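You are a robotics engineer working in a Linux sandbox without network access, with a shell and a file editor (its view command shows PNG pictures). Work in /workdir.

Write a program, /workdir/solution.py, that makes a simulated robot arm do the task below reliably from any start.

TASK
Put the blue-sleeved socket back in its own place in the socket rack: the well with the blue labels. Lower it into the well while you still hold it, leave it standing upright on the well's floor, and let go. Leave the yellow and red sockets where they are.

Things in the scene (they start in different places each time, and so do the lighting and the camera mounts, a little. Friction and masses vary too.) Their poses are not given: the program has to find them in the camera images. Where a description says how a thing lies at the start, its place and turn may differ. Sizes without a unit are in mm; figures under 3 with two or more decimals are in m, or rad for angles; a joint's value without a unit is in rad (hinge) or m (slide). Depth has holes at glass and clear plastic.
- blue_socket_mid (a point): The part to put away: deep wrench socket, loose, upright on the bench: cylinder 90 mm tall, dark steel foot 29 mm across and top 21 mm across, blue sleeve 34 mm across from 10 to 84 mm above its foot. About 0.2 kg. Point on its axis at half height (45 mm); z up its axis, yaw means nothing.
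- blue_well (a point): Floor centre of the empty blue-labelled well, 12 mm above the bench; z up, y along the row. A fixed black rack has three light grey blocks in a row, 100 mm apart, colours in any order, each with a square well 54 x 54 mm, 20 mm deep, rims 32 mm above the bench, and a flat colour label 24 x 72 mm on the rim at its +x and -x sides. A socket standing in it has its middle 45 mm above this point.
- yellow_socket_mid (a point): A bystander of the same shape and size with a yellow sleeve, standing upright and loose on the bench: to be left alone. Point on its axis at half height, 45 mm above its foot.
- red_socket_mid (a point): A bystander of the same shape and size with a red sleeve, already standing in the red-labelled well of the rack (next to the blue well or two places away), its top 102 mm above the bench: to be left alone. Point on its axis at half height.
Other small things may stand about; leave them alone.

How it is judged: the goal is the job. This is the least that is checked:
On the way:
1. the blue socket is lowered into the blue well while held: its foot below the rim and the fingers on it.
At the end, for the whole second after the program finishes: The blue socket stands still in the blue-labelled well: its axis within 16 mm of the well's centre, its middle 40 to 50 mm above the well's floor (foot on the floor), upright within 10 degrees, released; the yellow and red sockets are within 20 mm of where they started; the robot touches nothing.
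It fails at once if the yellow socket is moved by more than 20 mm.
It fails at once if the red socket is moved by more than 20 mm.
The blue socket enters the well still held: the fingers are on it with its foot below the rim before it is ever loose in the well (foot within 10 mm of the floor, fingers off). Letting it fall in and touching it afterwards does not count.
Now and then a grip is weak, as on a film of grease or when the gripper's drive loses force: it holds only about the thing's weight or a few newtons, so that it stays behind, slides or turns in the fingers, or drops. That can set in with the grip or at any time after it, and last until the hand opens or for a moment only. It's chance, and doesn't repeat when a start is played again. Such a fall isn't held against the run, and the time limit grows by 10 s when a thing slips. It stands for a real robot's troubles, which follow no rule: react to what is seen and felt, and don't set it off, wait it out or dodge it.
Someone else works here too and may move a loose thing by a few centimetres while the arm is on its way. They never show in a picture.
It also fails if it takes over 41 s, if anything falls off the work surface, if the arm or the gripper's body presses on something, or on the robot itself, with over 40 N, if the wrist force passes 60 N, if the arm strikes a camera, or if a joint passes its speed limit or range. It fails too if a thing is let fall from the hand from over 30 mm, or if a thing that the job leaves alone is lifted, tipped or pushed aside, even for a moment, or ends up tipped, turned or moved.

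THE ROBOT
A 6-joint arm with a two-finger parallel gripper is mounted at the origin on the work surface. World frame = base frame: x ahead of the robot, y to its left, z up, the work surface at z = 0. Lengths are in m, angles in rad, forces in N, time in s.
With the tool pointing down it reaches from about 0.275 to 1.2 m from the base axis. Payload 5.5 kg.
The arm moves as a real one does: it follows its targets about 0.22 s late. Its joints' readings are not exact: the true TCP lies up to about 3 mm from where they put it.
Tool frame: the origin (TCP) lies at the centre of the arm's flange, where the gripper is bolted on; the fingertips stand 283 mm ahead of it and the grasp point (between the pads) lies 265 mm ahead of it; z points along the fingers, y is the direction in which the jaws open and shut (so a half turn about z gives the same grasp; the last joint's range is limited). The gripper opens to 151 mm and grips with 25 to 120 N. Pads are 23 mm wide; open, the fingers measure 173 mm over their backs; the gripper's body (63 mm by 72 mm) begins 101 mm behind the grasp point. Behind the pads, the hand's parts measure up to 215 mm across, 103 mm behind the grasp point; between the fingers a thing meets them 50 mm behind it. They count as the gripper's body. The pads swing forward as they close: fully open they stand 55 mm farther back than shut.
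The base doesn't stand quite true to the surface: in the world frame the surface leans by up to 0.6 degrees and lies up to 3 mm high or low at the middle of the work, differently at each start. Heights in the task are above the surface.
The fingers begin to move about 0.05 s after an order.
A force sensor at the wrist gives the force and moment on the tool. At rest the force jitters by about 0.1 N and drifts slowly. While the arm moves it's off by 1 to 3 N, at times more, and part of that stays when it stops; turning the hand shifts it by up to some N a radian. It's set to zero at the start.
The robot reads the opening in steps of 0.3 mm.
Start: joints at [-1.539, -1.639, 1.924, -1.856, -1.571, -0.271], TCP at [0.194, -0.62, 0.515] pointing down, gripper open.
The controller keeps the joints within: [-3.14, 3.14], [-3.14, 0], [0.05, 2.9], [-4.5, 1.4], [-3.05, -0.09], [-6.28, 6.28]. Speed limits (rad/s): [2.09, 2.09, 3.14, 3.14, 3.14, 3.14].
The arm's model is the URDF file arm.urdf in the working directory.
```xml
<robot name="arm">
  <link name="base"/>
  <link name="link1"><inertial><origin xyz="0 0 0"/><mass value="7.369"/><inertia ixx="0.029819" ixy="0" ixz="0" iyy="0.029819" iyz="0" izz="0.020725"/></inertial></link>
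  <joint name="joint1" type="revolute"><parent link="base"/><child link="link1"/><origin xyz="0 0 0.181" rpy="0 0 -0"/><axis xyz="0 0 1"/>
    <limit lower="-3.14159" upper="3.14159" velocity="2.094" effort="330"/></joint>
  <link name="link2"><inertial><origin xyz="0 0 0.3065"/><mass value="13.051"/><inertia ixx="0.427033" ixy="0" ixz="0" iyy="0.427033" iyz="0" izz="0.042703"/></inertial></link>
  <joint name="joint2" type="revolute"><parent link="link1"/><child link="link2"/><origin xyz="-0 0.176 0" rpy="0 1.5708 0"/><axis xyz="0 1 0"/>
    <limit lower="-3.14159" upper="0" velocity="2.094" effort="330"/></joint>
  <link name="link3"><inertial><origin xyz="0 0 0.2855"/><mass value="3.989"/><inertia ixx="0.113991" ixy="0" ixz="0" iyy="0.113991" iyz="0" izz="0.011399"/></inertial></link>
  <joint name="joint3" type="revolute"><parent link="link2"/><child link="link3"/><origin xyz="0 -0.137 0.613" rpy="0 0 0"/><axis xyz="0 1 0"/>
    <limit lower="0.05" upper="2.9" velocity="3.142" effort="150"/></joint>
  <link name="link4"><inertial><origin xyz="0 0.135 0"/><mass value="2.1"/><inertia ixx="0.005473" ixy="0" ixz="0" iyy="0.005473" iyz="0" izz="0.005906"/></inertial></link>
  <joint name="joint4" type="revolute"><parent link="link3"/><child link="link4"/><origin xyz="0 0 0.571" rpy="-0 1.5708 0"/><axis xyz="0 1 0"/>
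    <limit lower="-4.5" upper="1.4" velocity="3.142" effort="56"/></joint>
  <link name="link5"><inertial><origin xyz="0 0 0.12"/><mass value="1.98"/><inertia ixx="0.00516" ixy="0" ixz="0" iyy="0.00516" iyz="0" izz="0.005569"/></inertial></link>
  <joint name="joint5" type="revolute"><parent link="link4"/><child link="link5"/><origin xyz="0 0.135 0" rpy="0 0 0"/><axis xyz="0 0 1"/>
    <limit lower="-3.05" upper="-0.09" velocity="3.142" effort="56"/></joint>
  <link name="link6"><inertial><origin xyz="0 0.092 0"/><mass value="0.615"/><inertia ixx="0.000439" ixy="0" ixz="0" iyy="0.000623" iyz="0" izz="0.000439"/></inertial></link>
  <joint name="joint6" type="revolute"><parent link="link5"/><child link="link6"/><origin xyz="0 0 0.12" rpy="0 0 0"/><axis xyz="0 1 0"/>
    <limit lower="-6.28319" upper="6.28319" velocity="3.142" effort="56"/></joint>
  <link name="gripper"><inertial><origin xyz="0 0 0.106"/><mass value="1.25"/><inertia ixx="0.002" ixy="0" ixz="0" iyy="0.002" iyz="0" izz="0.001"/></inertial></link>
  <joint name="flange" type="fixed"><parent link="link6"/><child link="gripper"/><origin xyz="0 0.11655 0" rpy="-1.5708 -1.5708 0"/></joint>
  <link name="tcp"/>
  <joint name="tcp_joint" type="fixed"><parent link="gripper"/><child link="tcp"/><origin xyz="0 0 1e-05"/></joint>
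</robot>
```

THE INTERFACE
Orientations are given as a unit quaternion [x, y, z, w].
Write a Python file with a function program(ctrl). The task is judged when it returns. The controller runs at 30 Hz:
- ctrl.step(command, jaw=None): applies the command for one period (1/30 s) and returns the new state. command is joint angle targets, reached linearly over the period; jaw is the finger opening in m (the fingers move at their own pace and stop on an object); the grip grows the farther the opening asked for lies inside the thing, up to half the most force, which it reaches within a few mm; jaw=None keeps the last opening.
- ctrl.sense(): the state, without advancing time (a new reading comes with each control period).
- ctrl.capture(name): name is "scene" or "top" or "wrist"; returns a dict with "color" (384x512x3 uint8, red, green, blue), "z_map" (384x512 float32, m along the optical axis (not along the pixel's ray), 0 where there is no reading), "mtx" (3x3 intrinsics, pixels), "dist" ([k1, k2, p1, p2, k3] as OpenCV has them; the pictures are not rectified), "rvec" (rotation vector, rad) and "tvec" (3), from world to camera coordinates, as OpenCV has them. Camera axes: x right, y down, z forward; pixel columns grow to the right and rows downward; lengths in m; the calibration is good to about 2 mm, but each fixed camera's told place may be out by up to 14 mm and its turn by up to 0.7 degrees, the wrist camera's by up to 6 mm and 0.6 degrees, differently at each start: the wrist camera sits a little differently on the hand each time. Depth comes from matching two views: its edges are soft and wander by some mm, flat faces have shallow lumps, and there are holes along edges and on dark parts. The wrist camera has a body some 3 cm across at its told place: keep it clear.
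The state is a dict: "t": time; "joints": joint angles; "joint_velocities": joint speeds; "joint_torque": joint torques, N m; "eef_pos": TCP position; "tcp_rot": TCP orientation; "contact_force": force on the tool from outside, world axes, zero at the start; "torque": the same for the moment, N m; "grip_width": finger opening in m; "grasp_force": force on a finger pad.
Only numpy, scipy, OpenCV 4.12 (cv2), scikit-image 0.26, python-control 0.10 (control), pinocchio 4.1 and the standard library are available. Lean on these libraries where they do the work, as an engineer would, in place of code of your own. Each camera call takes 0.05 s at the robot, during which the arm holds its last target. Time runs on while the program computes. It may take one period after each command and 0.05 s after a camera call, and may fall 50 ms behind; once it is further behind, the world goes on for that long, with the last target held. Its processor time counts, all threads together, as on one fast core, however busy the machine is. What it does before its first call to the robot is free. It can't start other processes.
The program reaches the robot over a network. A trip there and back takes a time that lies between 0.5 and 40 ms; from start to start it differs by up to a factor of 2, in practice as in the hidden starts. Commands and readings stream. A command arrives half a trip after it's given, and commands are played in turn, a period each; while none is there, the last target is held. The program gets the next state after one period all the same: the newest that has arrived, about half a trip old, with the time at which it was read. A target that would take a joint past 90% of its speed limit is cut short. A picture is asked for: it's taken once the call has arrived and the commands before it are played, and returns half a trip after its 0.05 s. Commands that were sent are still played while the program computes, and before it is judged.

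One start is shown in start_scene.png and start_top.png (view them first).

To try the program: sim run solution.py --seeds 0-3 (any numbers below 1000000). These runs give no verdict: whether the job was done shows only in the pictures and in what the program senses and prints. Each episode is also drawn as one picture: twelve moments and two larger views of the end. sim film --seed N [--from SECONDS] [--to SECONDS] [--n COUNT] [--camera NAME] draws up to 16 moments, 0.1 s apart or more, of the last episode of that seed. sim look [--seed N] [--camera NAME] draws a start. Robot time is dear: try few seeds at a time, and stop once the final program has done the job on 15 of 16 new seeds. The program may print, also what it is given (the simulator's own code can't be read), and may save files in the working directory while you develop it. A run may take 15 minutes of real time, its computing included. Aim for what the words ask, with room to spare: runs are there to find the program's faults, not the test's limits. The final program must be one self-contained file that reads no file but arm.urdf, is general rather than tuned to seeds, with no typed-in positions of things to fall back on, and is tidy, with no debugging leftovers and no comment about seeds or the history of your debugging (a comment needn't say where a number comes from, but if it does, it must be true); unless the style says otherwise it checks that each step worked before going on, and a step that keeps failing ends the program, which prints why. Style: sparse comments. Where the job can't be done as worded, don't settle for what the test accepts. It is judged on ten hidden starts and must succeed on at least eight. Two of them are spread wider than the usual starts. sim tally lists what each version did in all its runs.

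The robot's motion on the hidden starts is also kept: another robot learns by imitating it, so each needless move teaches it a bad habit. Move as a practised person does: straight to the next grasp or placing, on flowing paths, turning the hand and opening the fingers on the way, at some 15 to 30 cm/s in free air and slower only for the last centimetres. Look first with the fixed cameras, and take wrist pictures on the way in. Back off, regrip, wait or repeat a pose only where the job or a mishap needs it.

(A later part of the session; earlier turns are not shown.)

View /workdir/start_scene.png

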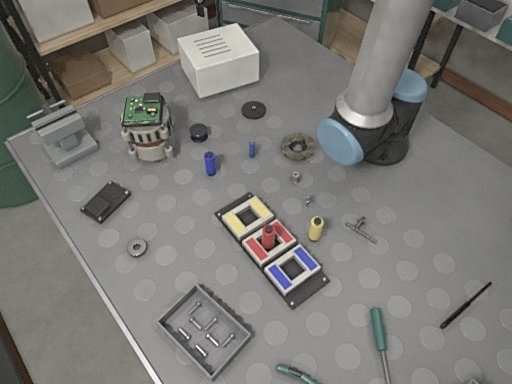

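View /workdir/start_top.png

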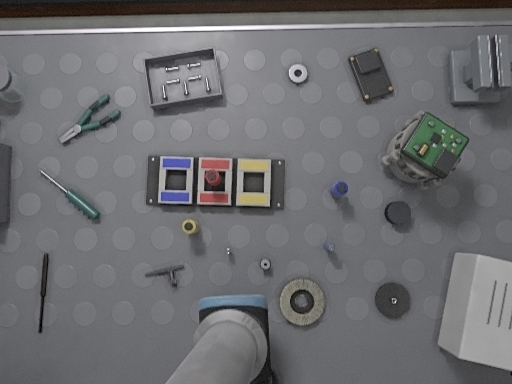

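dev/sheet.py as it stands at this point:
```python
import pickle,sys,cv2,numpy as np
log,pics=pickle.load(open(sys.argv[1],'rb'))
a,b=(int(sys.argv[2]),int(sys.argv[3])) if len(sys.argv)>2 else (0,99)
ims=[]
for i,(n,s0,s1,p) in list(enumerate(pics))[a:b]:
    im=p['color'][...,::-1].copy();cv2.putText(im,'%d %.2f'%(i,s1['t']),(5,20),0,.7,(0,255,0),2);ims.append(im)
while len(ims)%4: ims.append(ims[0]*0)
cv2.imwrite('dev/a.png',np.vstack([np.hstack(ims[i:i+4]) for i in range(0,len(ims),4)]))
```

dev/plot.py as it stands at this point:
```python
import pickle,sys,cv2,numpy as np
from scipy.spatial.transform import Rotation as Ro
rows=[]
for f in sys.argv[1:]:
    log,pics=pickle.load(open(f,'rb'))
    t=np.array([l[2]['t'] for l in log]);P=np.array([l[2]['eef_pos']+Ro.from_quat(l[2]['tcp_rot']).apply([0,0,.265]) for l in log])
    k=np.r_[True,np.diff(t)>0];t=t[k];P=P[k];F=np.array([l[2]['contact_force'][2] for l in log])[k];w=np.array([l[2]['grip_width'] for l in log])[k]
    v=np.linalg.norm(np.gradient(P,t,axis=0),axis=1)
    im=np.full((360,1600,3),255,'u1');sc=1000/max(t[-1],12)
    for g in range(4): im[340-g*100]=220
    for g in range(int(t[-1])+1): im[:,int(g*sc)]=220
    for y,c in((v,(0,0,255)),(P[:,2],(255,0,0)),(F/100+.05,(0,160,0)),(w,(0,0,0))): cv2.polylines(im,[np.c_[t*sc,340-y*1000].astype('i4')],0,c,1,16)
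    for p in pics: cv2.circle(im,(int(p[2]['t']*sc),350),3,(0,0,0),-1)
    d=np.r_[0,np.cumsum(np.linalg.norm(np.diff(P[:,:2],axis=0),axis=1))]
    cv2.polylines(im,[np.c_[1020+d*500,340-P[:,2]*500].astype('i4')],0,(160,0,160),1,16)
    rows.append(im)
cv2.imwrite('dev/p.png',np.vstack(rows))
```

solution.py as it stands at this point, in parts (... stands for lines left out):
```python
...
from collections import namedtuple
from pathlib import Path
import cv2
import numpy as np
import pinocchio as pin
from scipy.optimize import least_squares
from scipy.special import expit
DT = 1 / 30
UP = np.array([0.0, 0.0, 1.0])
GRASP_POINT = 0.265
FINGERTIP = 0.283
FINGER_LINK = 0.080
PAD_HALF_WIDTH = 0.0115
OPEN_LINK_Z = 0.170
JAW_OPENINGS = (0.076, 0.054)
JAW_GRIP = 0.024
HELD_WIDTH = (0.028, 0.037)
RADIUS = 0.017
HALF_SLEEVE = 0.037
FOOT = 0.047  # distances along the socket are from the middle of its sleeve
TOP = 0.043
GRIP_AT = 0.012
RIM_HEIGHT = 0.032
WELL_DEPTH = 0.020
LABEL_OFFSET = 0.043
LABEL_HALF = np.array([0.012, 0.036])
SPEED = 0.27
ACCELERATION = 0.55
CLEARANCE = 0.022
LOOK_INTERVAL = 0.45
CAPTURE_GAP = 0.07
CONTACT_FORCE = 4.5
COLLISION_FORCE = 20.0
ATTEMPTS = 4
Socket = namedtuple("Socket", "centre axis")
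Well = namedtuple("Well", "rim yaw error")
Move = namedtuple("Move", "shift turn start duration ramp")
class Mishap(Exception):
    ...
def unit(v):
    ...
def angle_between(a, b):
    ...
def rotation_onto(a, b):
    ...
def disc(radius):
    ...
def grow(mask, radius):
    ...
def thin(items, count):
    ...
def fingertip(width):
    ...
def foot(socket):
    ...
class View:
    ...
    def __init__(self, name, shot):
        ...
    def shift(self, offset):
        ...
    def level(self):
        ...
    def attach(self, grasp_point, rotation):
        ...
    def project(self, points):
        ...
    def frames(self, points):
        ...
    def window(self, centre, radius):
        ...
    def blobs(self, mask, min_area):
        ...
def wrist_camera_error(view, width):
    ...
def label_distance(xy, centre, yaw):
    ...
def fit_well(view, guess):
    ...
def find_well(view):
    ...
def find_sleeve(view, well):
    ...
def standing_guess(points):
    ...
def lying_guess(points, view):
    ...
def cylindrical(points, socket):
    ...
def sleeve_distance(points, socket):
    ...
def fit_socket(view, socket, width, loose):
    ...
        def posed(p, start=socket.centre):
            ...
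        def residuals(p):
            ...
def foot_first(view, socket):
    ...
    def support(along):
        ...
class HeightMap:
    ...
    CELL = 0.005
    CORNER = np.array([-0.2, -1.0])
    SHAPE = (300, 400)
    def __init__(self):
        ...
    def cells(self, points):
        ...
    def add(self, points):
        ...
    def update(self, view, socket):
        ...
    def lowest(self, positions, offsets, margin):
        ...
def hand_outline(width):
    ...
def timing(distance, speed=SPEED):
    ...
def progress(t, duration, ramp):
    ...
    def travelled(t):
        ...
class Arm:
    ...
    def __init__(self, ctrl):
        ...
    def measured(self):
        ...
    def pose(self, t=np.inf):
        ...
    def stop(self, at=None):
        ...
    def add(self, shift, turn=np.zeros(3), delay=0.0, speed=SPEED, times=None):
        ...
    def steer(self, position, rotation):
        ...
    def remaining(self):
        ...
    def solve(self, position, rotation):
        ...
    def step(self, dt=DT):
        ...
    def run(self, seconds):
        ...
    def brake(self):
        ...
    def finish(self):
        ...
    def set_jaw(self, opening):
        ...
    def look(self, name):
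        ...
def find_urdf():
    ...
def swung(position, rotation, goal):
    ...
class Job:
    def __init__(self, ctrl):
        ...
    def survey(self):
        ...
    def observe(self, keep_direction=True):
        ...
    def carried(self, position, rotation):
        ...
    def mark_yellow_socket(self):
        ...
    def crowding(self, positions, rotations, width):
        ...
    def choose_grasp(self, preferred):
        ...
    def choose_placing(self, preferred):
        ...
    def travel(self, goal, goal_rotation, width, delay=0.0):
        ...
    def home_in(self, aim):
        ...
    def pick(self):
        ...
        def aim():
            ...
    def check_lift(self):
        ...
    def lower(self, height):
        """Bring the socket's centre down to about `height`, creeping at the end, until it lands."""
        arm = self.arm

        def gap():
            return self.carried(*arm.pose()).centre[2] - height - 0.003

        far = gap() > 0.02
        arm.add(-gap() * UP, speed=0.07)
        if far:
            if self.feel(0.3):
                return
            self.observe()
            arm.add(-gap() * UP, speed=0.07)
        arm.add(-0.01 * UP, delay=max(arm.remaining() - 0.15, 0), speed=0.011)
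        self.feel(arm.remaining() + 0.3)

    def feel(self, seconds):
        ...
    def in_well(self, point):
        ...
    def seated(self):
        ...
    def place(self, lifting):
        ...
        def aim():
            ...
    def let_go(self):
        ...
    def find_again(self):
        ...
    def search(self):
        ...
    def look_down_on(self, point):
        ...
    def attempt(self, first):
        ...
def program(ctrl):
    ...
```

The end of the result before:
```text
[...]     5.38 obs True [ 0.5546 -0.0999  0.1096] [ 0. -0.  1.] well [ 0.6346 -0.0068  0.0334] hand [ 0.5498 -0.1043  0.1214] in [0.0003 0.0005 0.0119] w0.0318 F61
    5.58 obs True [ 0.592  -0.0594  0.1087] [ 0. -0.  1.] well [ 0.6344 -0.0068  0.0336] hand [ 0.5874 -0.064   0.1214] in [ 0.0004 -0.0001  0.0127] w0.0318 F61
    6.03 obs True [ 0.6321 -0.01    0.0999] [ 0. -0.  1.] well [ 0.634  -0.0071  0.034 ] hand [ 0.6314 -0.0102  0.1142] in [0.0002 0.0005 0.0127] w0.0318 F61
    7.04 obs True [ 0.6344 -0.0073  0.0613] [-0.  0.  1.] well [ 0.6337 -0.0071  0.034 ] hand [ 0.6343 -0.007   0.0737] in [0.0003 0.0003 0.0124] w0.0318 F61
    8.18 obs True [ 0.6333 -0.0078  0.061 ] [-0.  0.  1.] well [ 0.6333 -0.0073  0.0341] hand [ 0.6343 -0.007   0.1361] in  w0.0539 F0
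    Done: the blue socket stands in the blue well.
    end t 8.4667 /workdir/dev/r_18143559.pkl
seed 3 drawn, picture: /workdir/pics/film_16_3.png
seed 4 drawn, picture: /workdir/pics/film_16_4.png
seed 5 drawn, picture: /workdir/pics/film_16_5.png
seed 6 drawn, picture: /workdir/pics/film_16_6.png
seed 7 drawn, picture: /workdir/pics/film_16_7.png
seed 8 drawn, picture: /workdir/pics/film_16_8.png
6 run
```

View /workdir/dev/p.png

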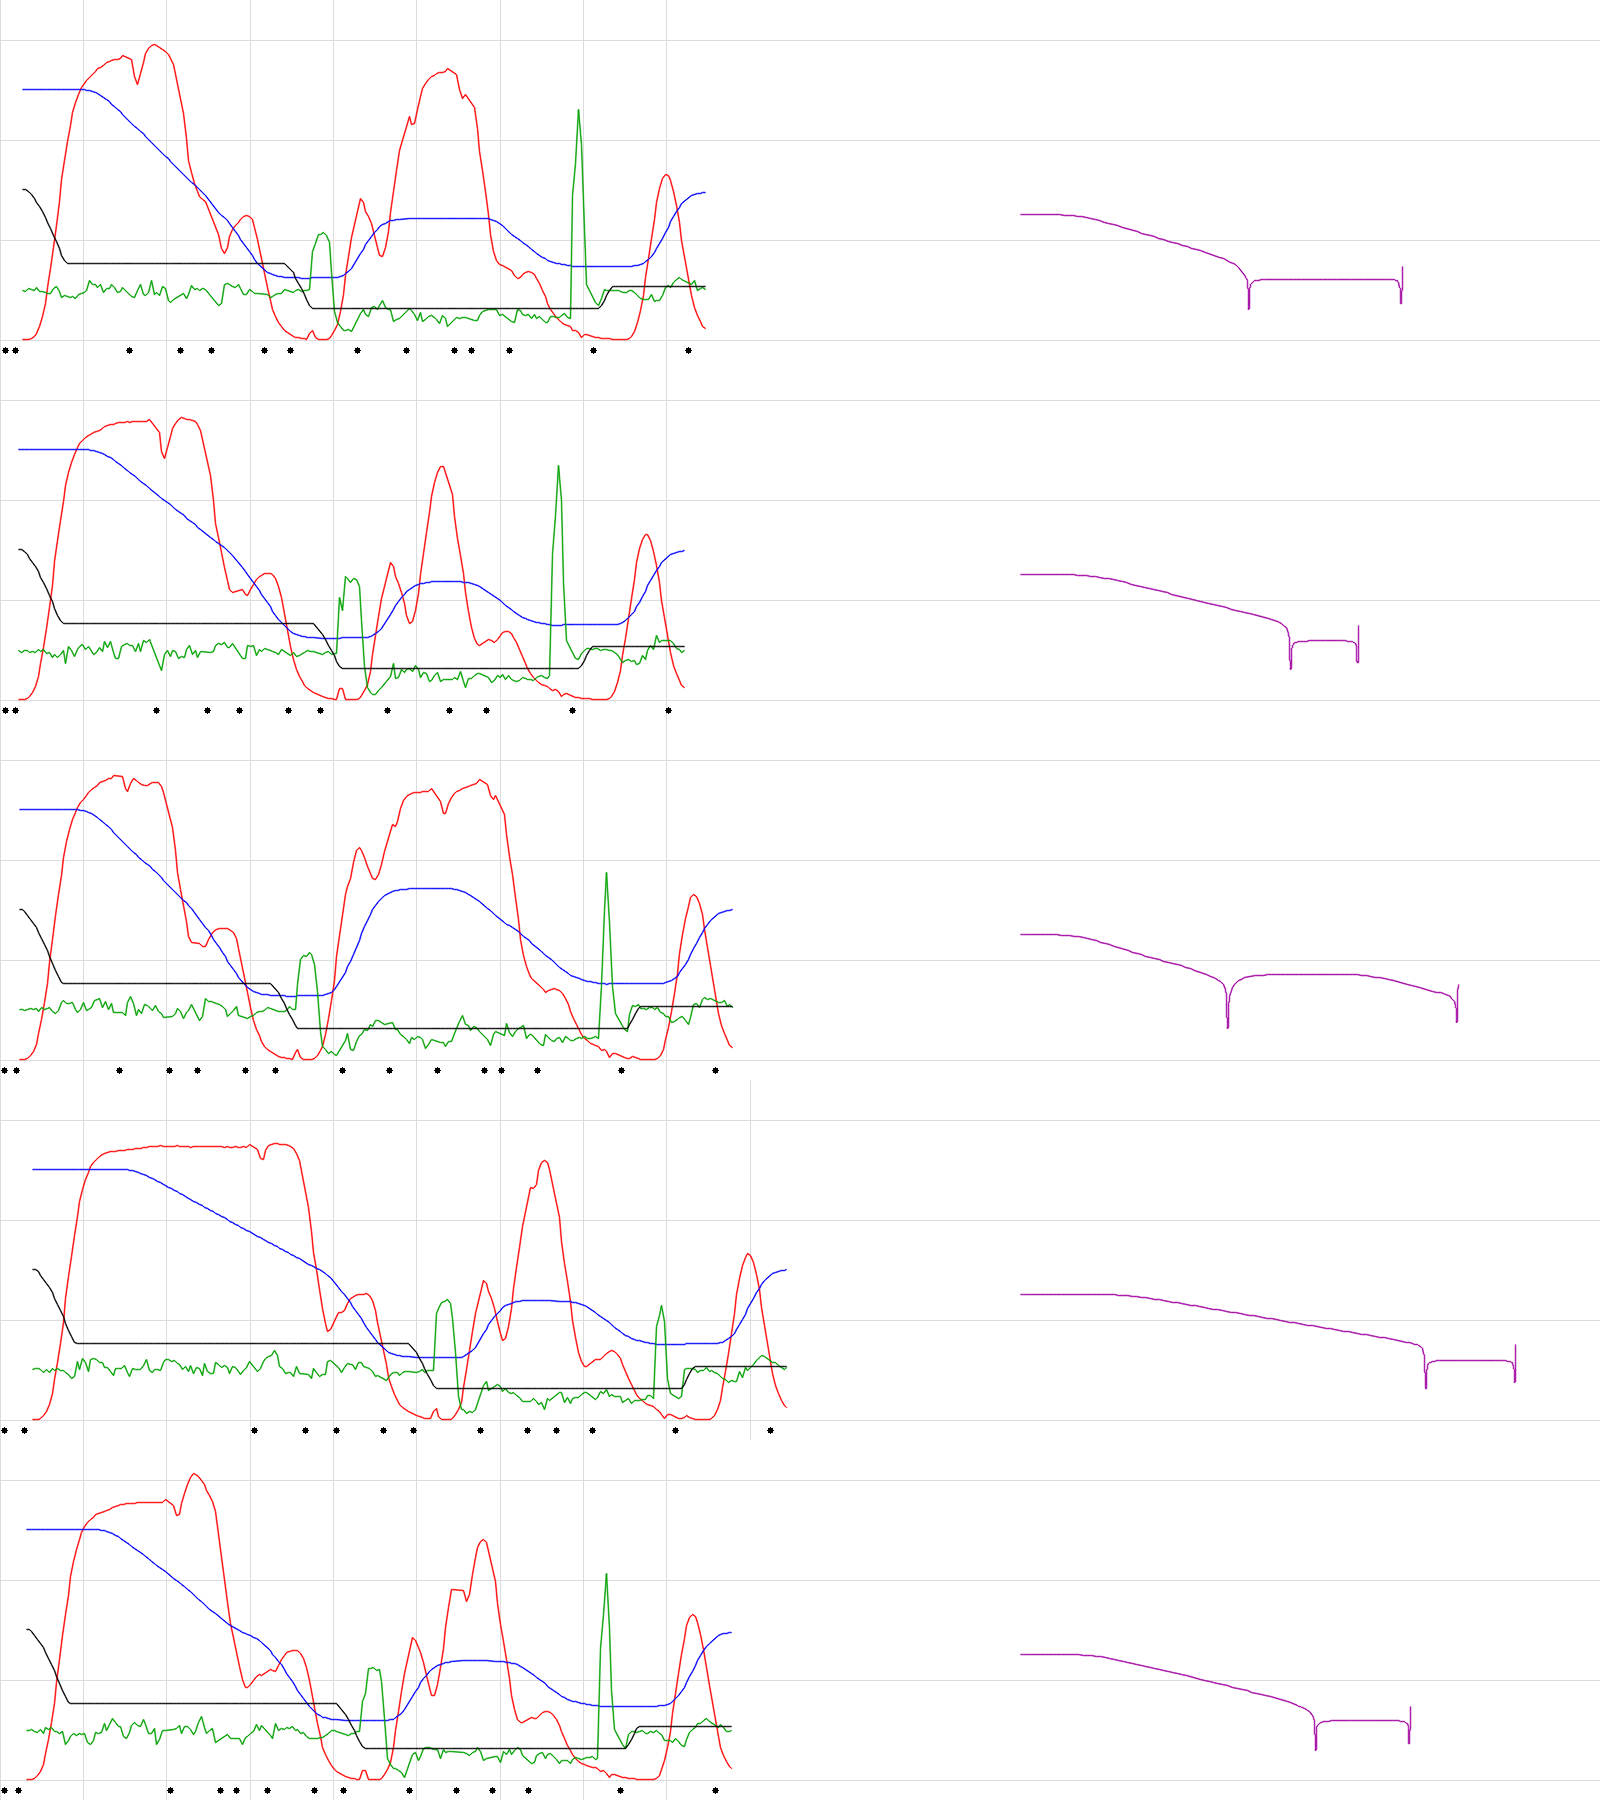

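```bash
cd /workdir; sed -i 's/if self.feel(0.3):/if self.feel(0.45):/' solution.py
cat > dev/inj.sh <<'E'
# seed delay duration jaw
cd /workdir
cat > dev/inj_$1.py <<F

class _Inj:
    def __init__(s,c): s.c=c; s.t0=None; s.over=False
    def sense(s): return s.c.sense()
    def capture(s,n): return s.c.capture(n)
    def step(s,q,jaw=None):
        t=s.c.sense()['t']
        if s.t0 is None and s.c.sense()['grasp_force']>10: s.t0=t; print('grip at',t)
        if s.t0 is not None and jaw and jaw>.04: s.over=True
        if s.t0 is not None and not s.over and $2<=t-s.t0<$2+$3: jaw=$4
        return s.c.step(q,jaw=jaw)
_p0=program
def program(c): _p0(_Inj(c))
F
cat solution.py dev/trace.py dev/inj_$1.py dev/rec.py > dev/t_$1.py; sim run dev/t_$1.py --seeds $1 | cut -c1-190 | awk '/grip at/{p=1} NR<3||p'
E
bash dev/inj.sh 6 1.3 0.25 0.04; bash dev/inj.sh 4 0 9 0.0342
```

```text
seed 6: ran (18.39 s, 0.23 s of it while the program computed)
  peaks (forces smoothed over 0.04 s; joint_speed as a share of its limit): {'wrist_N': 15.64, 'joint_speed': 0.45}
    grip at 3.5083
    3.98 obs True [ 0.412  -0.2693  0.0624] [ 0. -0.  1.] well [0.5686 0.1521 0.0322] hand [ 0.4117 -0.2694  0.0728] in [ 0.0002 -0.0002  0.0122] w0.0318 F61
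    4.54 obs True [ 0.4249 -0.2377  0.1531] [ 0. -0.  1.] well [0.5686 0.1521 0.0322] hand [ 0.4237 -0.2409  0.164 ] in [ 0.     -0.0001  0.0119] w0.0318 F61
    5.11 obs True [ 0.4727 -0.1055  0.0727] [ 0. -0.  1.] well [0.5686 0.1521 0.0322] hand [ 0.4741 -0.1057  0.1713] in [-0.002   0.0046  0.0986] w0.0400 F0
    5.2 s: the socket slipped out of the fingers
    5.75 obs True [ 0.3709 -0.0315  0.0213] [0.22 0.98 0.  ] well [0.5747 0.157  0.037 ] hand [ 0.5064 -0.0152  0.1708] in  w0.0539 F0
    6.04 obs False [ 0.3709 -0.0315  0.0213] [0.22 0.98 0.  ] well [0.5747 0.1568 0.037 ] hand [ 0.5068 -0.0142  0.1707] in  w0.0539 F0
    8.25 obs True [ 0.2551 -0.0115  0.0216] [ 0.18  0.98 -0.  ] well [0.5747 0.1568 0.037 ] hand [ 0.2379 -0.0088  0.1601] in  w0.0539 F0
    8.53 obs True [ 0.255  -0.0116  0.022 ] [ 0.18  0.98 -0.  ] well [0.5747 0.1568 0.037 ] hand [ 0.2376 -0.0087  0.16  ] in  w0.0539 F0
    9.73 obs True [ 0.2552 -0.0123  0.0223] [ 0.18  0.98 -0.  ] well [0.5747 0.1568 0.037 ] hand [ 0.2452 -0.0051  0.1459] in  w0.0760 F0
    10.30 obs True [ 0.2556 -0.0119  0.0227] [ 0.18  0.98 -0.  ] well [0.5747 0.1568 0.037 ] hand [ 0.2535 -0.0023  0.1136] in  w0.0760 F0
    10.64 obs True [ 0.2556 -0.0115  0.0227] [ 0.18  0.98 -0.  ] well [0.5747 0.1568 0.037 ] hand [ 0.2571 -0.0006  0.0934] in  w0.0760 F0
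    11.14 obs True [ 0.2561 -0.0102  0.0224] [ 0.18  0.98 -0.  ] well [0.5747 0.1568 0.037 ] hand [0.2579 0.0003 0.0408] in  w0.0760 F0
    12.38 obs True [ 0.2554 -0.0109  0.0335] [ 0.18  0.98 -0.  ] well [0.5747 0.1568 0.037 ] hand [0.2579 0.0015 0.0397] in [-0.0033 -0.0002  0.0146] w0.0305 F61
    12.92 obs True [0.2778 0.0008 0.1103] [0.17 0.98 0.11] well [0.5747 0.1568 0.037 ] hand [0.278  0.0115 0.1188] in [-0.0036 -0.0001  0.0147] w0.0305 F61
    13.45 obs True [0.383  0.0584 0.1111] [0.11 0.8  0.6 ] well [0.5747 0.1568 0.037 ] hand [0.3811 0.0619 0.1248] in [-0.0033 -0.0004  0.0144] w0.0302 F61
    14.13 obs True [0.5223 0.1324 0.108 ] [0.02 0.25 0.97] well [0.5747 0.1568 0.037 ] hand [0.5194 0.1261 0.1221] in [-0.0031  0.0002  0.0145] w0.0302 F61
    14.70 obs True [0.5731 0.156  0.0933] [0. 0. 1.] well [0.5747 0.1568 0.037 ] hand [0.574  0.1483 0.1069] in [-0.0033 -0.0005  0.0143] w0.0302 F61
    15.68 obs True [0.5746 0.1564 0.0628] [-0. -0.  1.] well [0.5747 0.1568 0.037 ] hand [0.5753 0.1488 0.0756] in [-0.0037 -0.      0.0145] w0.0302 F61
    16.81 obs True [0.5759 0.1557 0.0627] [-0. -0.  1.] well [0.5747 0.1568 0.037 ] hand [0.5754 0.1485 0.1387] in  w0.0539 F0
    Done: the blue socket stands in the blue well.
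    end t 17.075 /workdir/dev/r_18226538.pkl
seed 6 drawn, picture: /workdir/pics/film_17_6.png
1 run
seed 4: ran (12.2 s)
  peaks (forces smoothed over 0.04 s; joint_speed as a share of its limit): {'wrist_N': 13.31, 'joint_speed': 0.26}
    grip at 3.6833
    4.15 obs True [ 0.4819 -0.2611  0.0524] [ 0. -0.  1.] well [ 0.6265 -0.0953  0.0369] hand [ 0.482  -0.2606  0.0757] in [0.0001 0.0005 0.0252] w0.0342 F0
    4.52 obs True [ 0.4823 -0.2609  0.0523] [ 0. -0.  1.] well [ 0.6265 -0.0953  0.0369] hand [ 0.4821 -0.2607  0.0818] in [0.0003 0.0001 0.0287] w0.0342 F0
    4.5 s: the socket slid in the fingers as it was lifted
    4.88 obs True [ 0.4824 -0.2611  0.0525] [ 0. -0.  1.] well [ 0.6265 -0.0953  0.0369] hand [ 0.482  -0.2606  0.0759] in  w0.0539 F0
    5.12 obs True [ 0.4824 -0.2611  0.0524] [ 0. -0.  1.] well [ 0.6265 -0.0953  0.0369] hand [ 0.482  -0.2606  0.0757] in  w0.0539 F0
    5.49 obs True [ 0.4825 -0.2613  0.0523] [ 0. -0.  1.] well [ 0.6265 -0.0953  0.0369] hand [ 0.4823 -0.2609  0.0719] in  w0.0760 F0
    6.03 obs True [ 0.4824 -0.2613  0.0526] [ 0. -0.  1.] well [ 0.6265 -0.0953  0.0369] hand [ 0.4824 -0.2611  0.0645] in  w0.0760 F0
    6.93 obs True [ 0.4818 -0.261   0.0652] [ 0. -0.  1.] well [ 0.6265 -0.0953  0.0369] hand [ 0.4821 -0.2608  0.0754] in [-0.0002  0.0003  0.012 ] w0.0318 F61
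    7.50 obs True [ 0.5063 -0.2343  0.1075] [ 0. -0.  1.] well [ 0.6267 -0.0959  0.0369] hand [ 0.5031 -0.2378  0.1195] in [0.     0.0003 0.012 ] w0.0318 F61
    8.01 obs True [ 0.5889 -0.1406  0.1068] [ 0. -0.  1.] well [ 0.6266 -0.0966  0.0365] hand [ 0.586  -0.1435  0.1194] in [0.0003 0.0002 0.0126] w0.0318 F61
    8.57 obs True [ 0.6257 -0.0972  0.0929] [ 0. -0.  1.] well [ 0.6271 -0.097   0.0365] hand [ 0.6256 -0.097   0.1063] in [0.0001 0.0003 0.0124] w0.0318 F61
    9.47 obs True [ 0.6268 -0.0969  0.0635] [-0.  0.  1.] well [ 0.6273 -0.0963  0.0366] hand [ 0.6267 -0.0966  0.0759] in [0.0003 0.0004 0.0124] w0.0318 F61
    10.62 obs True [ 0.6257 -0.0961  0.0634] [-0.  0.  1.] well [ 0.6268 -0.0963  0.0364] hand [ 0.6267 -0.0965  0.139 ] in  w0.0539 F0
    Done: the blue socket stands in the blue well.
    end t 10.8833 /workdir/dev/r_18267203.pkl
seed 4 drawn, picture: /workdir/pics/film_18_4.png
1 run
```

View /workdir/pics/film_17_6.png

```bash
cd /workdir; python3 dev/sheet.py dev/r_18226538.pkl 9 25; python3 dev/plot.py dev/r_18226538.pkl
```

View /workdir/dev/a.png

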